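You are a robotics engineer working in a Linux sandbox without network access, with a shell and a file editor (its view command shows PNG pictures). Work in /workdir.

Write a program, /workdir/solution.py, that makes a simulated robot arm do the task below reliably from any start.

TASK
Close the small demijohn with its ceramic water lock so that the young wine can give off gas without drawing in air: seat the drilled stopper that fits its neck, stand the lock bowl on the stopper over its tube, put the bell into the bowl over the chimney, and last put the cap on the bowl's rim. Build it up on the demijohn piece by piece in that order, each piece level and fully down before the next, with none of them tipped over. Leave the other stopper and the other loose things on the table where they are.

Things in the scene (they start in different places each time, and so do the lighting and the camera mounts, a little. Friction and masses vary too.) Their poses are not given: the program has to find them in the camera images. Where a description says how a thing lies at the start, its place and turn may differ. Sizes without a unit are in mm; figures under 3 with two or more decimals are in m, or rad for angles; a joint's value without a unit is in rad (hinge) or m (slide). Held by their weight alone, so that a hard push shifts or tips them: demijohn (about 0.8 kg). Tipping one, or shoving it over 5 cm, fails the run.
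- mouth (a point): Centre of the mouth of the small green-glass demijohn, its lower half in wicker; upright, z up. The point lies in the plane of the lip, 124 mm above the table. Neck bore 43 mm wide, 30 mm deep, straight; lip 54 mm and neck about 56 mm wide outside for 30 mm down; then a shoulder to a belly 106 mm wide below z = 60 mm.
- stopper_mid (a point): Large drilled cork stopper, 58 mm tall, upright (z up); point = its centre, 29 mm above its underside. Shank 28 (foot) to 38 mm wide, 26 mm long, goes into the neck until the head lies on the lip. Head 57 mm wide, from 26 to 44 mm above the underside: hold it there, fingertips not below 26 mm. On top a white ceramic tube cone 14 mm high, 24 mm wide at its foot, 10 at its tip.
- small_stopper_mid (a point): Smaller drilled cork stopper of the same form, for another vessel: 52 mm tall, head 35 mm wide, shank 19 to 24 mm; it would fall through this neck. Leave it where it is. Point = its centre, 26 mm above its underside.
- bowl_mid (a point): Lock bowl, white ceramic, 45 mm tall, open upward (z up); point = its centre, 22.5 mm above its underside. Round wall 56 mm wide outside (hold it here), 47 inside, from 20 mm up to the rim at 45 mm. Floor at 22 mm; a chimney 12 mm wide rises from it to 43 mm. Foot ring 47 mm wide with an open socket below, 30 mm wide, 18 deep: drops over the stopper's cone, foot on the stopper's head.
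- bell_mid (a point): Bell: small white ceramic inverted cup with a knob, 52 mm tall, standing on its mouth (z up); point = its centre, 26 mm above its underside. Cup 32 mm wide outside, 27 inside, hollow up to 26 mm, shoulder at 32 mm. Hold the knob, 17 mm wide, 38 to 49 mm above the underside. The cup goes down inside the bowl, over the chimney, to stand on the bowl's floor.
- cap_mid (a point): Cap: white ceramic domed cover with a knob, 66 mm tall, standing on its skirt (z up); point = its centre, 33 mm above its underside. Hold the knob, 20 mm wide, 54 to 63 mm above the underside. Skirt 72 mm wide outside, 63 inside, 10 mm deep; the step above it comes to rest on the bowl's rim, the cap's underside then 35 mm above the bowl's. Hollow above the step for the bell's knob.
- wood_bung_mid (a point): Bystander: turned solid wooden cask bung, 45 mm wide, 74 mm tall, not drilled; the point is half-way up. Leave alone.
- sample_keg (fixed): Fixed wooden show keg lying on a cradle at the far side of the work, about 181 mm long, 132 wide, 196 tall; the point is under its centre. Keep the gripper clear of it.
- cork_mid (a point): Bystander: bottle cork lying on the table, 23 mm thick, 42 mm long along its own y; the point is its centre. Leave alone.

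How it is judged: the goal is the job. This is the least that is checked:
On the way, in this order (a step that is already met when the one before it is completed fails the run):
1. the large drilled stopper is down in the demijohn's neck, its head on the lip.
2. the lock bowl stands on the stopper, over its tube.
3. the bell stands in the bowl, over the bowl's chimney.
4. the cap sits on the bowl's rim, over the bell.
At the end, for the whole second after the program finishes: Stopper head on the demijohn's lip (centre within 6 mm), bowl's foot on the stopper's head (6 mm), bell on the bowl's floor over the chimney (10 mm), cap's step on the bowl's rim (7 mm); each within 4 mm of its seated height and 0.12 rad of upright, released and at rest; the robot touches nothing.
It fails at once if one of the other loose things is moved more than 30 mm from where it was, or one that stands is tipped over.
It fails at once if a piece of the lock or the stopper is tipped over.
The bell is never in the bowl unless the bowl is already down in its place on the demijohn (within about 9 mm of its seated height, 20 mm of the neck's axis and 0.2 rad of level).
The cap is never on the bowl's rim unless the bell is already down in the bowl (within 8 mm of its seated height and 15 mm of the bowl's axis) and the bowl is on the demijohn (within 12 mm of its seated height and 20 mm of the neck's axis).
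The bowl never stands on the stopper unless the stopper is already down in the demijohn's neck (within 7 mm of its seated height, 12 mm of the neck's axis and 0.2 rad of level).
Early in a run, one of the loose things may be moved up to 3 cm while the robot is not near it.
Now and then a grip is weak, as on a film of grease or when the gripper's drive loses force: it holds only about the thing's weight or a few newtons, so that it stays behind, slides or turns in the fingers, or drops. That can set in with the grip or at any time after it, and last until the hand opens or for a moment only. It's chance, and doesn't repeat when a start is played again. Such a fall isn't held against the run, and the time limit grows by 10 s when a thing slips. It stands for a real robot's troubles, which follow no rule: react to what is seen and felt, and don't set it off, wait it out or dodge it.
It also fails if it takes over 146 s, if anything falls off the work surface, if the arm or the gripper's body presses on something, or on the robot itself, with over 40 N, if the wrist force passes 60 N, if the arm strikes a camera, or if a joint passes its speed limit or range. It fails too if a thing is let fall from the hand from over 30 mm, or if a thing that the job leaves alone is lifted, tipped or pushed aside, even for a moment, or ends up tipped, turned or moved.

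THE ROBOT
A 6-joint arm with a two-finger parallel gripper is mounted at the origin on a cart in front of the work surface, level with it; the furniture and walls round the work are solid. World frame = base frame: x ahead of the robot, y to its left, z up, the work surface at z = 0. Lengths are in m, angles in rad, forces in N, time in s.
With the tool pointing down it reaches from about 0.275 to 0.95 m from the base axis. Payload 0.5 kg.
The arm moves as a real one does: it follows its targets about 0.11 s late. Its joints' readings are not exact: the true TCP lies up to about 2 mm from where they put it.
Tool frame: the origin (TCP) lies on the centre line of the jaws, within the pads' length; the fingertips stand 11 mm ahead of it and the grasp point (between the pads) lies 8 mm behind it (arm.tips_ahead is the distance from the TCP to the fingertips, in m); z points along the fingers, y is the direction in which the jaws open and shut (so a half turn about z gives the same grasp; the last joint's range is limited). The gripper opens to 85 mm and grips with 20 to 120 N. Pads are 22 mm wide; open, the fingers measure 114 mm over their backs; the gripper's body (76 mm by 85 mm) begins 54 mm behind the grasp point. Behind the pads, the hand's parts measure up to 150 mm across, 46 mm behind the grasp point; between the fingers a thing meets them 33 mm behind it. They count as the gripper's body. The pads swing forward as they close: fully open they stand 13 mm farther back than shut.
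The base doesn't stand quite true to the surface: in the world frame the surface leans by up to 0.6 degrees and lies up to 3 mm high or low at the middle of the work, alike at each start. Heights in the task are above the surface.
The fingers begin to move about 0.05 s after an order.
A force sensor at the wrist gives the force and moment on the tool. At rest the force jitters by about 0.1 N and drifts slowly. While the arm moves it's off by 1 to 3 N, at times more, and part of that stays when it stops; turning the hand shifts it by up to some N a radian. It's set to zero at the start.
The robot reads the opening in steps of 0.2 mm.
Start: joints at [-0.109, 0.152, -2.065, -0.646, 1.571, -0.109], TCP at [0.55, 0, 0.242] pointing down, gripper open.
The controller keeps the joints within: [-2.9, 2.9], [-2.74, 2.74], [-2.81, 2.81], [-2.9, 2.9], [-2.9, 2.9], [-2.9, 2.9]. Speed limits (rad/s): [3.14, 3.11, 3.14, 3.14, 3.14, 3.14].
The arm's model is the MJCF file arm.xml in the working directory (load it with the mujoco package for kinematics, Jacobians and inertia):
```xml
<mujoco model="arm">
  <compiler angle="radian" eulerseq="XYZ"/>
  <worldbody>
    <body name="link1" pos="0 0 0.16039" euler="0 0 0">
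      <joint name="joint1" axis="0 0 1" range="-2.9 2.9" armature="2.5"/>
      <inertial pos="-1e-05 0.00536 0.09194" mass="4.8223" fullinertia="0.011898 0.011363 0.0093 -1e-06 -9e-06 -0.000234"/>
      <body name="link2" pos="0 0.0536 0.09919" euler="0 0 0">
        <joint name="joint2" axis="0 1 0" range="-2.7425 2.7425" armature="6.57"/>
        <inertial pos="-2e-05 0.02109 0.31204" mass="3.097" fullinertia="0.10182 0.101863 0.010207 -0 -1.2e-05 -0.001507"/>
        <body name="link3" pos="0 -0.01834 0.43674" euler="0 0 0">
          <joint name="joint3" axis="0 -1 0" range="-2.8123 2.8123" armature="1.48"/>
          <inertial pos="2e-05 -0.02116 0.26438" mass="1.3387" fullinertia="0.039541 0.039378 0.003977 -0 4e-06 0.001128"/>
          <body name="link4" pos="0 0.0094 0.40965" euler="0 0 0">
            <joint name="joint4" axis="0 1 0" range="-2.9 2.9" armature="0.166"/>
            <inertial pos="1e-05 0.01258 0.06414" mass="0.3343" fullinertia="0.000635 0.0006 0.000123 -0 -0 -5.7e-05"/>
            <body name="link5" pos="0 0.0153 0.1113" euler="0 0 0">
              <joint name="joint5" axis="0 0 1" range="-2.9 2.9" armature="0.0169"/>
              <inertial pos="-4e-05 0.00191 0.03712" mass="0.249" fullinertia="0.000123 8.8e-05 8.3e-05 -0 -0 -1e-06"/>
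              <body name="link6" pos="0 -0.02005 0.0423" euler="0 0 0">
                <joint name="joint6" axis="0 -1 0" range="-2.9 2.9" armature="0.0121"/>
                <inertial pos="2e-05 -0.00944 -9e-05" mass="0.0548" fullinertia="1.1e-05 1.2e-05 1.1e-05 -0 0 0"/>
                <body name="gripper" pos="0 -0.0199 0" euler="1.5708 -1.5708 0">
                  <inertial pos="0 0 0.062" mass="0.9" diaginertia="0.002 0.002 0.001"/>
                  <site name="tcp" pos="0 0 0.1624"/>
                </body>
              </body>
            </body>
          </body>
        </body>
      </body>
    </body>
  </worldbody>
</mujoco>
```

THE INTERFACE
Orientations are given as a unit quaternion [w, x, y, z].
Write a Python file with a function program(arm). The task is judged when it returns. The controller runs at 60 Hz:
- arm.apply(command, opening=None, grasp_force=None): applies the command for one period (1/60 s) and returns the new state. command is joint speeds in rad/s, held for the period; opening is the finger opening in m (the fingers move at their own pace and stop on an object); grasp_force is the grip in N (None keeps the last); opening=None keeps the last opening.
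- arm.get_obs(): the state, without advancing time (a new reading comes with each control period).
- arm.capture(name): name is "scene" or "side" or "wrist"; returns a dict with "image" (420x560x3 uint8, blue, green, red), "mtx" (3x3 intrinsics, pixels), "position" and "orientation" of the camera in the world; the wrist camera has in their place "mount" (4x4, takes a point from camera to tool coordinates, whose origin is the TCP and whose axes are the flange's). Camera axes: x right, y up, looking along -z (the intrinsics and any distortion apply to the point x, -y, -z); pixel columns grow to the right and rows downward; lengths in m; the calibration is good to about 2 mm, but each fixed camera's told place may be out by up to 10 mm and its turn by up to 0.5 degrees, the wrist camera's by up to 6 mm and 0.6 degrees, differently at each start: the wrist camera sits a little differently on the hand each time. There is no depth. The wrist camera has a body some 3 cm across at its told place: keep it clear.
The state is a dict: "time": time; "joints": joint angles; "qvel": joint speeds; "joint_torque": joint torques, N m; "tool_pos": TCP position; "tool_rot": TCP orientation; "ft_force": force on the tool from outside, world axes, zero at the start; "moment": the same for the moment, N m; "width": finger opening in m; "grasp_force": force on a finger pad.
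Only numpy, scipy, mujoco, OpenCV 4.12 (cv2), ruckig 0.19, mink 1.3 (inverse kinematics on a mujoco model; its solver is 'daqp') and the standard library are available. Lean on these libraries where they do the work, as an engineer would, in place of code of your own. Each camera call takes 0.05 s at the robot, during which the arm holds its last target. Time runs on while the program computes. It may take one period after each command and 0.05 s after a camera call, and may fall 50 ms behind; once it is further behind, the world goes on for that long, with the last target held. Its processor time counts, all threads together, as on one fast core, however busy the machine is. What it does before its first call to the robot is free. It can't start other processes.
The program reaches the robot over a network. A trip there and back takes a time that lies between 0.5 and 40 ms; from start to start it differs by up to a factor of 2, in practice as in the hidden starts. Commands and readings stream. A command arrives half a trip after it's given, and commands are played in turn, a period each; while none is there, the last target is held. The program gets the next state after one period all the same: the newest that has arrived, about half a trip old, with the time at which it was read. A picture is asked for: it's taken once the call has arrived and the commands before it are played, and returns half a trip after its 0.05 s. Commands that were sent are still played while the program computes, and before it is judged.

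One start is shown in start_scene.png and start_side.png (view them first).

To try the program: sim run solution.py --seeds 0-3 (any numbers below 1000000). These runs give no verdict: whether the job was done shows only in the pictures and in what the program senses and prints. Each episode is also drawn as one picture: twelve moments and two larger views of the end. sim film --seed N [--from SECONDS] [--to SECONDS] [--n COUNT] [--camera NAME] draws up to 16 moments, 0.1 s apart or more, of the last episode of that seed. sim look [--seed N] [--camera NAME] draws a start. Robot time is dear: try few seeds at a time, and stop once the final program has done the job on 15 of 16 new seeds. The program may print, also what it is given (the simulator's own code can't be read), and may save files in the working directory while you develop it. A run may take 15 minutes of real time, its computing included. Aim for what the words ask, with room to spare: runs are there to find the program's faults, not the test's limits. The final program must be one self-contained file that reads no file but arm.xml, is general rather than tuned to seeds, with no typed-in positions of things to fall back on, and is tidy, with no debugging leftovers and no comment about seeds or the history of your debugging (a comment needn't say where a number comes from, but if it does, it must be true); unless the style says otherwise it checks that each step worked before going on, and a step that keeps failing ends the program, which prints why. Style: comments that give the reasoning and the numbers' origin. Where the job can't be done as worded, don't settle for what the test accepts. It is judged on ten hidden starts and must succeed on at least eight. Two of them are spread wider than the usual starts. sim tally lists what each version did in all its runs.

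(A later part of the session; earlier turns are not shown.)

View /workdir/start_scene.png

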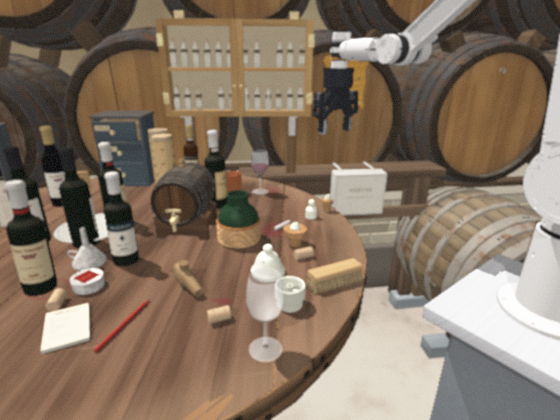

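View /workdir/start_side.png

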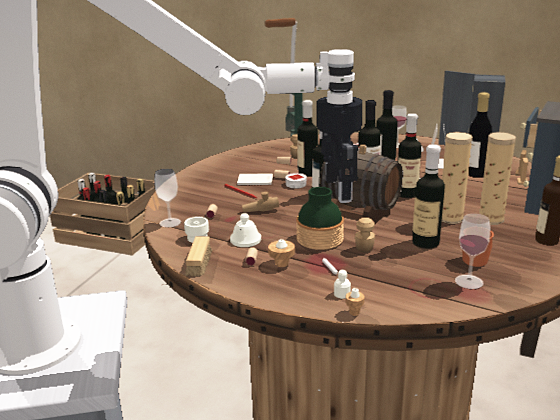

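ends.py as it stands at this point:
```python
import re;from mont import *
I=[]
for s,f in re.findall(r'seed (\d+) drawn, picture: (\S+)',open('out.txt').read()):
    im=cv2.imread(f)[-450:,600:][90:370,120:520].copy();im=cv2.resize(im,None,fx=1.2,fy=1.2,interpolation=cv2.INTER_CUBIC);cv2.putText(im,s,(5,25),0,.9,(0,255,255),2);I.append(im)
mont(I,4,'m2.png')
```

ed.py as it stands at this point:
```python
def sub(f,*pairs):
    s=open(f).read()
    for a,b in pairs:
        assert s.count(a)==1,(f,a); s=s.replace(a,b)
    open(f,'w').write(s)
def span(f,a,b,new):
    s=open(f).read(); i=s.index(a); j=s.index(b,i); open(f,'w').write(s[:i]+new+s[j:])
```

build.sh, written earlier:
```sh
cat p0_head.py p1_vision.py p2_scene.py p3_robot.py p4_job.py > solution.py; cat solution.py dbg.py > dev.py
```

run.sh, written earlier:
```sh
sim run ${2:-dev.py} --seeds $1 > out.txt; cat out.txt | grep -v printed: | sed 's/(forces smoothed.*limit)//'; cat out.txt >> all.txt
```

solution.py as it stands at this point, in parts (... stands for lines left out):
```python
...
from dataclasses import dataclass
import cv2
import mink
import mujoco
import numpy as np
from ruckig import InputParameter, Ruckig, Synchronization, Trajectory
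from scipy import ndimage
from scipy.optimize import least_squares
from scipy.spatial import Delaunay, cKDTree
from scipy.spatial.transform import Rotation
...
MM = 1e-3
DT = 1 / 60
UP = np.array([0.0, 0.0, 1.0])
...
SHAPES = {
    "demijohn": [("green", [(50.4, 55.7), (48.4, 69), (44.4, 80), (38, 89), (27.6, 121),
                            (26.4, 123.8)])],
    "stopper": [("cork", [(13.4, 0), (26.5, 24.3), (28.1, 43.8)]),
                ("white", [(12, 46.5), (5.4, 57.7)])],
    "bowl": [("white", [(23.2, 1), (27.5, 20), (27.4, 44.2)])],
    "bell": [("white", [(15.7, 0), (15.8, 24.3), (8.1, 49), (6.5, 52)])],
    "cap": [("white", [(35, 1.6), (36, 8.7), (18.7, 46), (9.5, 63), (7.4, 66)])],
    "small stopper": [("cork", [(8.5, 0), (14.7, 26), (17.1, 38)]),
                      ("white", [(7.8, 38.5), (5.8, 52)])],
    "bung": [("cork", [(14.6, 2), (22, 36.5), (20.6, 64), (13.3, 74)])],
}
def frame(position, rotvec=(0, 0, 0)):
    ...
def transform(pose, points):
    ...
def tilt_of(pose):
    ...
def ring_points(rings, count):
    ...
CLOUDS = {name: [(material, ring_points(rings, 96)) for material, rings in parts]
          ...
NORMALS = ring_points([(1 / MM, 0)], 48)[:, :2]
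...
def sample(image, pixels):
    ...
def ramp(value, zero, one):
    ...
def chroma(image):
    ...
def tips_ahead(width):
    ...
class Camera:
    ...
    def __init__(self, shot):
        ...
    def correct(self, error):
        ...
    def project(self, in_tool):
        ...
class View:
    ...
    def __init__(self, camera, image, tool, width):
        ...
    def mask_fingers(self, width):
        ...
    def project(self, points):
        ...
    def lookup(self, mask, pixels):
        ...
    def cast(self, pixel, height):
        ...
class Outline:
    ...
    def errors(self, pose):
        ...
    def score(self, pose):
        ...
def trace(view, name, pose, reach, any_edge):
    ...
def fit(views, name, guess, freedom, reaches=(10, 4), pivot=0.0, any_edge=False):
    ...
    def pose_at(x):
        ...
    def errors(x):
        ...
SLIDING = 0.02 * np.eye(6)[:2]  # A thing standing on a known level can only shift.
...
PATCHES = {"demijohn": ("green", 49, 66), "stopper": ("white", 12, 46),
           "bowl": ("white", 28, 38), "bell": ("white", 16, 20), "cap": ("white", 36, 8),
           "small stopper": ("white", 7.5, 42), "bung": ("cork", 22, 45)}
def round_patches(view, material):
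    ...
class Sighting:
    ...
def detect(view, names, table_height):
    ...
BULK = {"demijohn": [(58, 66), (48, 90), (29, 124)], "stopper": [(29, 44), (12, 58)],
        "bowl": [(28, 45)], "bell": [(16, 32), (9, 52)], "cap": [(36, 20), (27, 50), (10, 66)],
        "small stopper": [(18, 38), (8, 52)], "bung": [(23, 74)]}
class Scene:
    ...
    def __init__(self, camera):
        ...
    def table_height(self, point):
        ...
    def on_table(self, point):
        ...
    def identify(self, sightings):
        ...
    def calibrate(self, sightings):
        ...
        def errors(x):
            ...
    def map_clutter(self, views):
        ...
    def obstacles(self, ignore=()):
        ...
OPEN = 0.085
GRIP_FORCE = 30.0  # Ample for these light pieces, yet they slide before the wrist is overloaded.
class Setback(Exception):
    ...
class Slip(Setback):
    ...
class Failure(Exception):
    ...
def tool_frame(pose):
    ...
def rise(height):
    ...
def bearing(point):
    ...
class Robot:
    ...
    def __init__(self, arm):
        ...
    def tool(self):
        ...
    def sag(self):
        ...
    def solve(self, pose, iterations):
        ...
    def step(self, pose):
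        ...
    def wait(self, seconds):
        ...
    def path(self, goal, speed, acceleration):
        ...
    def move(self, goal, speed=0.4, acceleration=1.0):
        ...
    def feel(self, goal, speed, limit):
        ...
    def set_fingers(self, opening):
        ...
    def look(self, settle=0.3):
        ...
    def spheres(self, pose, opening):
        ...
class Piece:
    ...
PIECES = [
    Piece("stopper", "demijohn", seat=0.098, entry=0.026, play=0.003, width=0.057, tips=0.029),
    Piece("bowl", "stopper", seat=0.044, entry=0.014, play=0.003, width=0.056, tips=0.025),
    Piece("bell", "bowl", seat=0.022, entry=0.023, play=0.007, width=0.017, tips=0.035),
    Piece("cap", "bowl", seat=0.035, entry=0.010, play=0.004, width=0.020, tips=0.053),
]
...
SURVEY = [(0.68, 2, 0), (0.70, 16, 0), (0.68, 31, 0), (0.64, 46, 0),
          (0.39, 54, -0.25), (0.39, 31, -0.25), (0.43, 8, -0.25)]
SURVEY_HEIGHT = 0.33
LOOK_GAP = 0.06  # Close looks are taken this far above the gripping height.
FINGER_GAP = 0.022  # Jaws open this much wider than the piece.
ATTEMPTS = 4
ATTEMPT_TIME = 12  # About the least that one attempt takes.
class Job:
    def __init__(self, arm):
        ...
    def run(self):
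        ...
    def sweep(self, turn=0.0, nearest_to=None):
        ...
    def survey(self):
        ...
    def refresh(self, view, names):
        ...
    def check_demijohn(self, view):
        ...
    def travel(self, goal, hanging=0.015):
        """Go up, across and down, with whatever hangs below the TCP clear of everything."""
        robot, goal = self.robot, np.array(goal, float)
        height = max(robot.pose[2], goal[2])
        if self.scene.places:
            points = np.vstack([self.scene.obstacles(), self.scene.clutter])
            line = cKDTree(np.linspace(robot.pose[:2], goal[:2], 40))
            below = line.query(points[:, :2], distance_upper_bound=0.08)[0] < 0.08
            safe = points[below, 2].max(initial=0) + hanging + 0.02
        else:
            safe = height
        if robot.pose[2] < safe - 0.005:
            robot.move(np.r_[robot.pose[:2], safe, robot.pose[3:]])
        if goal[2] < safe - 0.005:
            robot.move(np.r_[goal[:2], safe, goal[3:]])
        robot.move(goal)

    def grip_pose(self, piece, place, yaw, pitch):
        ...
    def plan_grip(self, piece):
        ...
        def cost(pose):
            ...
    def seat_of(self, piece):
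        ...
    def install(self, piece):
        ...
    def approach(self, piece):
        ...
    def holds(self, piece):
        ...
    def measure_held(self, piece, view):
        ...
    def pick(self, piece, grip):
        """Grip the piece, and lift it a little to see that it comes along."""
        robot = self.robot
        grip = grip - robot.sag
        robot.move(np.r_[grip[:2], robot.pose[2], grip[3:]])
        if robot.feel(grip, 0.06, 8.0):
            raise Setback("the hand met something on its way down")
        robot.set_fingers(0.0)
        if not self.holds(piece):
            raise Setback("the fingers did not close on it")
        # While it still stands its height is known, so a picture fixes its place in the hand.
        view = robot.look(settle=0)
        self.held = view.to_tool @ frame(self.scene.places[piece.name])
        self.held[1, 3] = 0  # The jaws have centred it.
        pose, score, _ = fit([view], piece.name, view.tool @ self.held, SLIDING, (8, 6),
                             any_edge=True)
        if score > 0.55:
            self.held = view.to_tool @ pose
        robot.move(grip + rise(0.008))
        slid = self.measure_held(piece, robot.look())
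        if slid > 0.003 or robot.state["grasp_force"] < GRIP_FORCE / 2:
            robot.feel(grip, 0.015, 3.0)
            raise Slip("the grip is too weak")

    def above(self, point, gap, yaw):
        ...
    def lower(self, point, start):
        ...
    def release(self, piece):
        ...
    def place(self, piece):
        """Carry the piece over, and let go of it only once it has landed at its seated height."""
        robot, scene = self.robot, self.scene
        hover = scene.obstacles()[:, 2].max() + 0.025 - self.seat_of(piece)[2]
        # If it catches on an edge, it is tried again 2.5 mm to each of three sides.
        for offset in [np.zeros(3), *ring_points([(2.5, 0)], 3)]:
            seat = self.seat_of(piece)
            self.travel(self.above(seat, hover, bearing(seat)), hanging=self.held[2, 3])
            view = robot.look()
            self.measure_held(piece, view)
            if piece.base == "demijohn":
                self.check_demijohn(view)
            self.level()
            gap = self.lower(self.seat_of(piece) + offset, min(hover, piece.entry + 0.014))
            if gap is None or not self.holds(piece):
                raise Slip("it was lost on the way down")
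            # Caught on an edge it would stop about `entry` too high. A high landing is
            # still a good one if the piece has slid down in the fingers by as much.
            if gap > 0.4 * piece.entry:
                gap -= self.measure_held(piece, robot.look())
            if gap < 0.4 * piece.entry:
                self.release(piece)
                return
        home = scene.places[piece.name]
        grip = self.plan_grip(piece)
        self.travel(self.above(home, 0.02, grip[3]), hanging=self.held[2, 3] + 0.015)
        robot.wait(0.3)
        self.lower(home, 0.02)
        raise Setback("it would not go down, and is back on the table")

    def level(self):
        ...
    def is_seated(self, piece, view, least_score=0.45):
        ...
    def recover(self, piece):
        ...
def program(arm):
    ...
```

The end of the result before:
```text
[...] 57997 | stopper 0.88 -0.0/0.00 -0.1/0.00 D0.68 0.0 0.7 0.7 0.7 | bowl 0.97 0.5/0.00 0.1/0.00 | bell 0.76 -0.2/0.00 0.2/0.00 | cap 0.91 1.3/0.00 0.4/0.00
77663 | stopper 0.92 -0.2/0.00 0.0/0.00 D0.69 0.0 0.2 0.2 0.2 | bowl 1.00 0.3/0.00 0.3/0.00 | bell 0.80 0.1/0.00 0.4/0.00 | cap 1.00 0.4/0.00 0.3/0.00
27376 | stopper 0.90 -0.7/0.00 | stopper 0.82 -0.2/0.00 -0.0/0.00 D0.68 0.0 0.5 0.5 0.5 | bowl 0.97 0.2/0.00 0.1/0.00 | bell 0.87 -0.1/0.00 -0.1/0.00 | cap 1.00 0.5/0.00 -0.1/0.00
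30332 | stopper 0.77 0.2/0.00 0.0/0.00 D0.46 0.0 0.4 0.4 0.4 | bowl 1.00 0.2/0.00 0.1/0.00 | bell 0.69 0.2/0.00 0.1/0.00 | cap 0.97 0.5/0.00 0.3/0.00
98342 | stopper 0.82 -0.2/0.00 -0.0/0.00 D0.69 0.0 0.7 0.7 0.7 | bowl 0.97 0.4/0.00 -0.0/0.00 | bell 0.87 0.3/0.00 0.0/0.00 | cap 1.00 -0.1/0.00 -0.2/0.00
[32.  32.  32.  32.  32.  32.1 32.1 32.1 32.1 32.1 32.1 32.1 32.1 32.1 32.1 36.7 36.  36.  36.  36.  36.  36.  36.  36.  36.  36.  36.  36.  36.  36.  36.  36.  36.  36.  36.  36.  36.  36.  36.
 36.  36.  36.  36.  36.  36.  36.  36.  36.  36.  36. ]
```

```bash
cd /workdir; cat dev.py > inj.py; cat >> inj.py <<'E'
_done=set();_pl=Job.place;_lo2=Job.lower;_cur=[None]
def pl(s,p):
    _cur[0]=p.name;r=s.robot
    if p.name=='bell' and 'b' not in _done:
        _done.add('b');r.move(r.pose+[.035,0,0,0,0]);r.set_fingers(.04);r.move(r.pose+rise(.05));r.set_fingers(0)
    _pl(s,p)
def lo2(s,pt,st):
    n=_cur[0];r=s.robot
    if n not in _done:
        _done.add(n)
        if n=='stopper':
            _lo2(s,pt+.022*UP,st-.022);r.set_fingers(.08);r.move(r.pose+rise(.03));r.set_fingers(0);return None
        if n in('bowl','cap'): pt=pt+[0,.0055,0]
    return _lo2(s,pt,st)
Job.place=pl;Job.lower=lo2
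E
sh run.sh 10 inj.py; for f in $(grep -o 'data/r_[0-9]*' out.txt); do grep -v -e approach -e plan $f.txt | cut -c1-100; done; python ends.py
```

View /workdir/m2.png

```text
seed 10: ran (87.7 s, 0.75 s of it while the program computed)
  peaks : {'wrist_N': 18.41, 'joint_speed': 0.72}
    32.2 stopper: it was lost on the way down
    34.4 stopper: seated after 34 s
    47.0 bowl: seated after 47 s
    57.0 bell: it has slipped out of the fingers
    73.4 bell: seated after 73 s
    86.4 cap: seated after 86 s
    86.4 The water lock is built.
    data/r_98342
seed 10 drawn, picture: /workdir/pics/film_17_10.png
1 run
cal 0.23 n=33 [ 4.77  2.49 -4.26] 432.5 [ 0.13 -1.67 -4.23] {'cap': [504.0, 306.0], 'bell': [493.0, 
  23.1 v13 pick stopper d_tool=[0.55 0.14 0.  ] tilt=0.000 sc=0.87 w=55.6 g=30
  23.8 v14 measure_held stopper d_tool=[ 0.  -0.  -0.2] tilt=0.001 sc=0.85 w=55.6 g=32
  26.4 v15 measure_held stopper d_tool=[ 0.    0.   -0.02] tilt=0.002 sc=0.80 w=55.6 g=32
  26.4 v15 check_demijohn demijohn d_tool=[ 0.61 -0.24  0.  ] tilt=0.005 sc=0.71 w=55.6 g=32
  lower gap=None F=[0.78 0.66 1.29]
32.2 stopper: it was lost on the way down
  34.4 v16 is_seated stopper d_tool=[-0.51  0.05 -0.  ] tilt=0.000 sc=0.83 w=84.9 g=0
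34.4 stopper: seated after 34 s
  39.6 v19 pick bowl d_tool=[0.49 0.24 0.  ] tilt=0.000 sc=0.97 w=54.9 g=29
  40.3 v20 measure_held bowl d_tool=[-0.   -0.    0.52] tilt=0.001 sc=0.97 w=54.7 g=32
  43.0 v21 measure_held bowl d_tool=[ 0.    0.   -0.09] tilt=0.001 sc=0.97 w=54.7 g=32
  lower gap=4.4 F=[0.73 2.02 4.25]
  47.0 v22 is_seated bowl d_tool=[ 2.43 -1.9   0.  ] tilt=0.000 sc=0.96 w=84.9 g=0
47.0 bowl: seated after 47 s
  51.8 v25 pick bell d_tool=[0.79 0.18 0.  ] tilt=0.000 sc=0.87 w=15.4 g=31
  52.5 v26 measure_held bell d_tool=[-0.   -0.    0.29] tilt=0.001 sc=0.87 w=15.4 g=31
57.0 bell: it has slipped out of the fingers
  59.0 v28 is_seated bell d_tool=[ 1.13 -3.96  0.  ] tilt=0.000 sc=0.38 w=84.9 g=0
  59.0 v28 is_seated bowl d_tool=[ 2.14 -1.88  0.  ] tilt=0.000 sc=0.98 w=84.9 g=0
  65.0 v32 pick bell d_tool=[0.79 0.23 0.  ] tilt=0.000 sc=0.83 w=15.4 g=31
  65.8 v33 measure_held bell d_tool=[-0.   -0.    0.33] tilt=0.001 sc=0.83 w=15.4 g=30
  68.2 v34 measure_held bell d_tool=[-0.   -0.    0.02] tilt=0.003 sc=0.69 w=15.4 g=30
  lower gap=-0.2 F=[1.69 1.32 6.73]
  73.4 v35 is_seated bell d_tool=[-0.55  0.29  0.  ] tilt=0.000 sc=0.81 w=83.4 g=0
73.4 bell: seated after 73 s
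  78.5 v38 pick cap d_tool=[0.8  0.16 0.  ] tilt=0.000 sc=1.00 w=17.6 g=29
  79.2 v39 measure_held cap d_tool=[ 0.    0.   -0.03] tilt=0.001 sc=1.00 w=17.6 g=29
  81.7 v40 measure_held cap d_tool=[ 0.    0.   -0.19] tilt=0.001 sc=0.87 w=17.6 g=29
  lower gap=0.6 F=[1.22 2.34 8.07]
  86.4 v41 is_seated cap d_tool=[ 1.07 -2.97  0.  ] tilt=0.000 sc=0.83 w=84.4 g=0
86.4 cap: seated after 86 s
86.4 The water lock is built.
```

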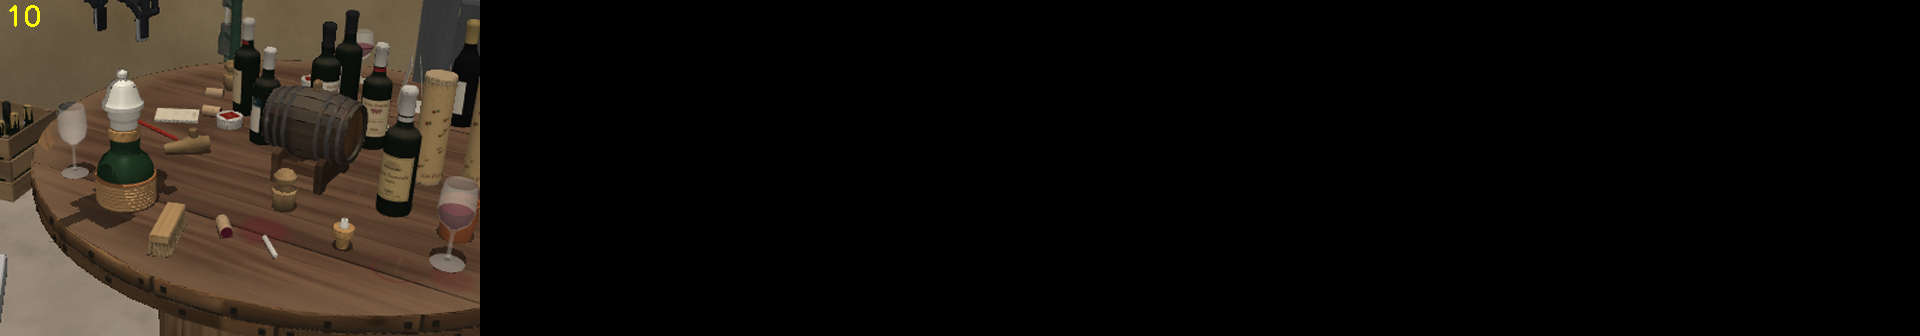

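```bash
cd /workdir; python - <<'E'
from ed import *
sub('p4_job.py',('if slid > 0.003 or robot.state','if slid > 0.003 or robot.faded or robot.state'),
('''        height = max(robot.pose[2], goal[2])
''','''        safe = goal[2]  # Before anything is known, the goal is at the survey's height.
'''),('''        else:
            safe = height
''',''),
('''            below = line.query(points[:, :2], distance_upper_bound=0.08)[0] < 0.08
''','''            # The hand is 150 mm across, so things within 80 mm of the line count.
            below = np.isfinite(line.query(points[:, :2], distance_upper_bound=0.08)[0])
'''),
('''        home = scene.places[piece.name]
''','''        home = scene.places[piece.name]  # Set it back there, to be gripped afresh.
'''))
E
sh build.sh; awk 'length>100' solution.py; wc -l solution.py; sed -n '/- the robot$/,$p' solution.py | head -230; sh run.sh 100-107 solution.py; python ends.py
```

View /workdir/m2.png

```text
                if s.score > 0.55 and np.linalg.norm(s.position - self.scene.places[s.name]) < 0.045}
906 solution.py
# ----------------------------------------------------------------- the robot

OPEN = 0.085
GRIP_FORCE = 30.0  # Ample for these light pieces, yet they slide before the wrist is overloaded.


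class Setback(Exception):
    """A step did not work; it may be tried again."""


class Slip(Setback):
    """The grip did not hold."""


class Failure(Exception):
    """The job cannot be finished."""


def tool_frame(pose):
    """A hand pose is (x, y, z, yaw, pitch): fingers down, pitched about the jaws' axis."""
    return frame(pose[:3], Rotation.from_euler("ZYX", [*pose[3:], np.pi]).as_rotvec())


def rise(height):
    return np.array([0, 0, height, 0, 0])


def bearing(point):
    return np.arctan2(point[1], point[0])


class Robot:
    """Straight, jerk-limited moves of the hand, and its senses."""

    def __init__(self, arm):
        self.configuration = mink.Configuration(mujoco.MjModel.from_xml_path("arm.xml"))
        self.task = mink.FrameTask("tcp", "site", position_cost=1.0, orientation_cost=0.3)
        self.arm = arm
        self.state = arm.get_obs()
        self.joints = self.state["joints"].copy()  # The controller's target, kept in step.
        self.pose = np.r_[self.tool[:3, 3], bearing(self.tool[:3, 0]), 0.0]
        self.opening = OPEN
        self.faded = False
        self.force = np.zeros(3)  # The wrist force, lightly smoothed.
        self.camera = Camera(arm.capture("wrist"))

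    @property
    def tool(self):
        rotation = Rotation.from_quat(self.state["tool_rot"], scalar_first=True)
        return frame(self.state["tool_pos"], rotation.as_rotvec())

    @property
    def sag(self):
        """How far the resting hand is from its target: about a mm."""
        return np.r_[self.state["tool_pos"] - self.pose[:3], 0, 0]

    def solve(self, pose, iterations):
        self.configuration.update(self.joints)
        self.task.set_target(mink.SE3.from_matrix(tool_frame(pose)))
        for _ in range(iterations):
            change = mink.solve_ik(self.configuration, [self.task], 1.0, "daqp", 1e-8, limits=[])
            self.configuration.integrate_inplace(change, 1.0)
        return self.configuration.q

    def step(self, pose):
        speeds = (self.solve(pose, 2) - self.joints) / DT
        speeds /= max(1.0, np.abs(speeds).max() / 2.5)  # The limit is 3.1 rad/s.
        was_firm = self.state["grasp_force"] > GRIP_FORCE / 2
        # A grip that has been felt to fade is squeezed harder until the hand opens.
        self.state = self.arm.apply(speeds, self.opening, GRIP_FORCE * (2 if self.faded else 1))
        self.faded = self.opening == 0 and (
            self.faded or was_firm and self.state["grasp_force"] <= GRIP_FORCE / 2)
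        self.joints = self.joints + speeds * DT
        self.pose = np.array(pose, float)
        self.force += 0.5 * (self.state["ft_force"] - self.force)

    def wait(self, seconds):
        for _ in range(round(seconds / DT)):
            self.step(self.pose)

    def path(self, goal, speed, acceleration):
        request = InputParameter(5)
        request.current_position, request.target_position = list(self.pose), list(goal)
        request.max_velocity = [speed] * 3 + [1.7, 0.8]
        request.max_acceleration = [acceleration] * 3 + [5.0, 3.0]
        request.max_jerk = [8 * acceleration] * 3 + [30.0, 20.0]
        request.synchronization = Synchronization.Phase
        trajectory = Trajectory(5)
        Ruckig(5).calculate(request, trajectory)
        for time in np.arange(DT, trajectory.duration + DT, DT):
            yield trajectory.at_time(min(time, trajectory.duration))[0]

    def move(self, goal, speed=0.4, acceleration=1.0):
        for pose in self.path(goal, speed, acceleration):
            self.step(pose)

    def feel(self, goal, speed, limit):
        """Move until the force changes by `limit` (True), or to the goal or a lost grip (False)."""
        before, width = self.force.copy(), self.state["width"]
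        sag = self.sag[:3]
        # The goal is held for 0.2 s at the end, as the arm runs 0.11 s late.
        for pose in [*self.path(goal, speed, 0.5), *[goal] * 12]:
            self.step(pose)
            if self.state["width"] < width - 0.005:
                break
            if np.linalg.norm(self.force - before) > limit:
                # The target has run ahead into the contact: take it back to the hand,
                # and a little more, as the stiff arm presses hard over a tenth of a mm.
                self.step(np.r_[self.state["tool_pos"] - sag + 0.2 * MM * UP, self.pose[3:]])
                self.wait(0.25)
                return True
        return False

    def set_fingers(self, opening):
        """Order an opening and wait until the fingers have stopped."""
        self.opening = opening
        self.wait(0.15)
        for _ in range(20):
            before = self.state["width"]
            self.wait(0.1)
            if abs(self.state["width"] - before) < 0.3 * MM:
                break

    def look(self, settle=0.3):
        self.wait(settle)  # The arm comes to rest, so that picture and joint readings match.
        image = self.arm.capture("wrist")["image"]
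        self.wait(DT)
        return View(self.camera, image, self.tool, self.state["width"])

    def spheres(self, pose, opening):
        """Centres and radii of spheres that stand for the hand, camera and wrist."""
        y, z = opening / 2, tips_ahead(opening)
        side = np.array([(0, y + 0.007, z - 0.01, 0.012), (0, y + 0.007, z - 0.025, 0.013),
                         (0, y + 0.013, z - 0.042, 0.016), (0, 0.057, -0.06, 0.02),
                         (0, 0.045, -0.085, 0.024)])
        hand = np.vstack([side, side * [1, -1, 1, 1],
                          [(0, 0, -0.1, 0.045), (0, 0, -0.14, 0.045), (0, 0, -0.182, 0.035),
                           (*self.camera.mount[:3, 3], 0.025)]])
        tool = tool_frame(pose)
        # From arm.xml: the wrist is 182 mm behind the TCP, and joint 4 lies 154 mm
        # from it toward the base, square to the fingers and 60 mm to the side of
        # the base axis. Its housing can pass as low as the finished lock is tall.
        wrist = transform(tool, -0.182 * UP)
        azimuth = bearing(wrist) - np.arcsin(0.06 / np.hypot(*wrist[:2]))
        inward = np.cross([-np.sin(azimuth), np.cos(azimuth), 0], tool[:3, 2])
        links = wrist + np.outer([0.04, 0.08, 0.12, 0.154], inward / np.linalg.norm(inward))
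        return (np.vstack([transform(tool, hand[:, :3]), links]),
                np.r_[hand[:, 3], 0.03, 0.03, 0.035, 0.05])


# ------------------------------------------------------------------- the job


@dataclass
class Piece:
    name: str
    base: str  # The thing that carries it.
    seat: float  # Its underside's seated height above the underside of that thing.
    entry: float  # How far above the seat it first can touch that thing.
    play: float  # How far it can lie off that thing's axis when seated.
    width: float  # Its width where it is held.
    tips: float  # Fingertips' height above its underside when it is held.


# The fingertips reach as far down each holding surface as leaves 3 mm or more
# to what is below, so that a piece can slide some way before it is lost.
PIECES = [
    Piece("stopper", "demijohn", seat=0.098, entry=0.026, play=0.003, width=0.057, tips=0.029),
    Piece("bowl", "stopper", seat=0.044, entry=0.014, play=0.003, width=0.056, tips=0.025),
    Piece("bell", "bowl", seat=0.022, entry=0.023, play=0.007, width=0.017, tips=0.035),
    Piece("cap", "bowl", seat=0.035, entry=0.010, play=0.004, width=0.020, tips=0.053),
]

# Viewpoints (distance from the base axis, bearing in degrees, pitch) whose
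# pictures cover the part of the table in reach, from well above the bottles.
# The inner ones are pitched outward, to see the table behind things near its edge.
SURVEY = [(0.68, 2, 0), (0.70, 16, 0), (0.68, 31, 0), (0.64, 46, 0),
          (0.39, 54, -0.25), (0.39, 31, -0.25), (0.43, 8, -0.25)]
SURVEY_HEIGHT = 0.33
LOOK_GAP = 0.06  # Close looks are taken this far above the gripping height.
FINGER_GAP = 0.022  # Jaws open this much wider than the piece.
ATTEMPTS = 4
ATTEMPT_TIME = 12  # About the least that one attempt takes.


class Job:
    def __init__(self, arm):
        self.robot = Robot(arm)
        self.scene = Scene(self.robot.camera)
        self.deadline = 146.0  # The task's limit, which grows by 10 s with each slip.
        self.held = None  # Pose of the gripped piece in the tool frame.

    def run(self):
        self.survey()
        for piece in PIECES:
            self.install(piece)
            print(f"{piece.name}: seated after {self.robot.state['time']:.0f} s")

    # ---- looking

    def sweep(self, turn=0.0, nearest_to=None):
        """Yield a view from each survey point, in their order or nearest first."""
        distance, degrees, pitch = np.transpose(SURVEY)
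        angle = np.radians(degrees)
        poses = np.c_[distance * np.cos(angle), distance * np.sin(angle),
                      np.full(len(SURVEY), SURVEY_HEIGHT), angle + turn, pitch]
        if nearest_to is not None:
            poses = sorted(poses, key=lambda pose: np.linalg.norm(pose[:2] - nearest_to[:2]))
        for pose in poses:
            self.travel(pose)
            yield self.robot.look()

    def survey(self):
        """Find everything, then calibrate the camera on what was found."""
        robot, scene = self.robot, self.scene
        views, candidates = [], []
        for turn in (0.0, 1.2):  # The second sweep, from other angles, only if something is hidden.
            for view in self.sweep(turn):
                views.append(view)
                candidates += detect(view, SHAPES, scene.table_height)
            sightings = scene.identify(candidates)
            missing = {"demijohn", *(piece.name for piece in PIECES)} - set(scene.places)
            if not missing:
                break
        else:
            raise Failure(f"not found on the table: {', '.join(sorted(missing))}")
        # Turning the hand separates the camera's sideways offset from the things'
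        # places, and pitching it separates its height from the table's.
        demijohn = scene.places["demijohn"]
        for turn, pitch in ((-1.5, 0), (1.5, 0), (0, 0.35), (0, -0.1)):
seed 100: ran (72.71 s, 0.76 s of it while the program computed)
  peaks : {'wrist_N': 10.76, 'joint_speed': 0.56}
    stopper: seated after 31 s
    bowl: seated after 44 s
    bell: seated after 57 s
    cap: seated after 71 s
    The water lock is built.
seed 101: ran (75.23 s, 1.1 s of it while the program computed)
  peaks : {'wrist_N': 13.43, 'joint_speed': 0.57}
    stopper: seated after 32 s
    bowl: seated after 45 s
    bell: seated after 60 s
    cap: seated after 74 s
    The water lock is built.
seed 102: stopped at 36.13 s: the force at the wrist passed 60 N (36.13 s, 0.72 s of it while the program computed)
  peaks : {'wrist_N': 61.62, 'joint_speed': 0.54}
    stopper: seated after 32 s
seed 103: ran (89.45 s, 0.95 s of it while the program computed)
  peaks : {'wrist_N': 21.0, 'joint_speed': 0.55}
    stopper: seated after 31 s
    bowl: the grip is too weak
    bowl: seated after 53 s
    bell: the grip is too weak
    bell: seated after 74 s
    cap: seated after 88 s
    The water lock is built.
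seed 104: ran (73.5 s, 0.87 s of it while the program computed)
  peaks : {'wrist_N': 18.47, 'joint_speed': 0.54}
    stopper: seated after 31 s
    bowl: seated after 44 s
    bell: seated after 59 s
    cap: seated after 72 s
    The water lock is built.
seed 105: ran (83.38 s, 0.88 s of it while the program computed)
  peaks : {'wrist_N': 13.95, 'joint_speed': 0.68}
    stopper: the grip is too weak
    stopper: seated after 41 s
    bowl: seated after 55 s
    bell: seated after 69 s
    cap: seated after 82 s
    The water lock is built.
seed 106: ran (83.35 s, 0.92 s of it while the program computed)
  peaks : {'wrist_N': 19.67, 'joint_speed': 0.6}
    stopper: seated after 32 s
    bowl: seated after 48 s
    bell: seated after 61 s
    cap: the grip is too weak
    cap: seated after 82 s
    The water lock is built.
seed 107: ran (80.93 s, 1.04 s of it while the program computed)
  peaks : {'wrist_N': 16.75, 'joint_speed': 0.55}
    stopper: the grip is too weak
    stopper: it was lost on the way down
    stopper: seated after 41 s
    bowl: seated after 54 s
    bell: seated after 67 s
    cap: seated after 80 s
    The water lock is built.
seed 100 drawn, picture: /workdir/pics/film_25_100.png
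seed 101 drawn, picture: /workdir/pics/film_25_101.png
seed 102 drawn, picture: /workdir/pics/film_25_102.png
seed 103 drawn, picture: /workdir/pics/film_25_103.png
seed 104 drawn, picture: /workdir/pics/film_25_104.png
seed 105 drawn, picture: /workdir/pics/film_25_105.png
seed 106 drawn, picture: /workdir/pics/film_25_106.png
seed 107 drawn, picture: /workdir/pics/film_25_107.png
8 run
```

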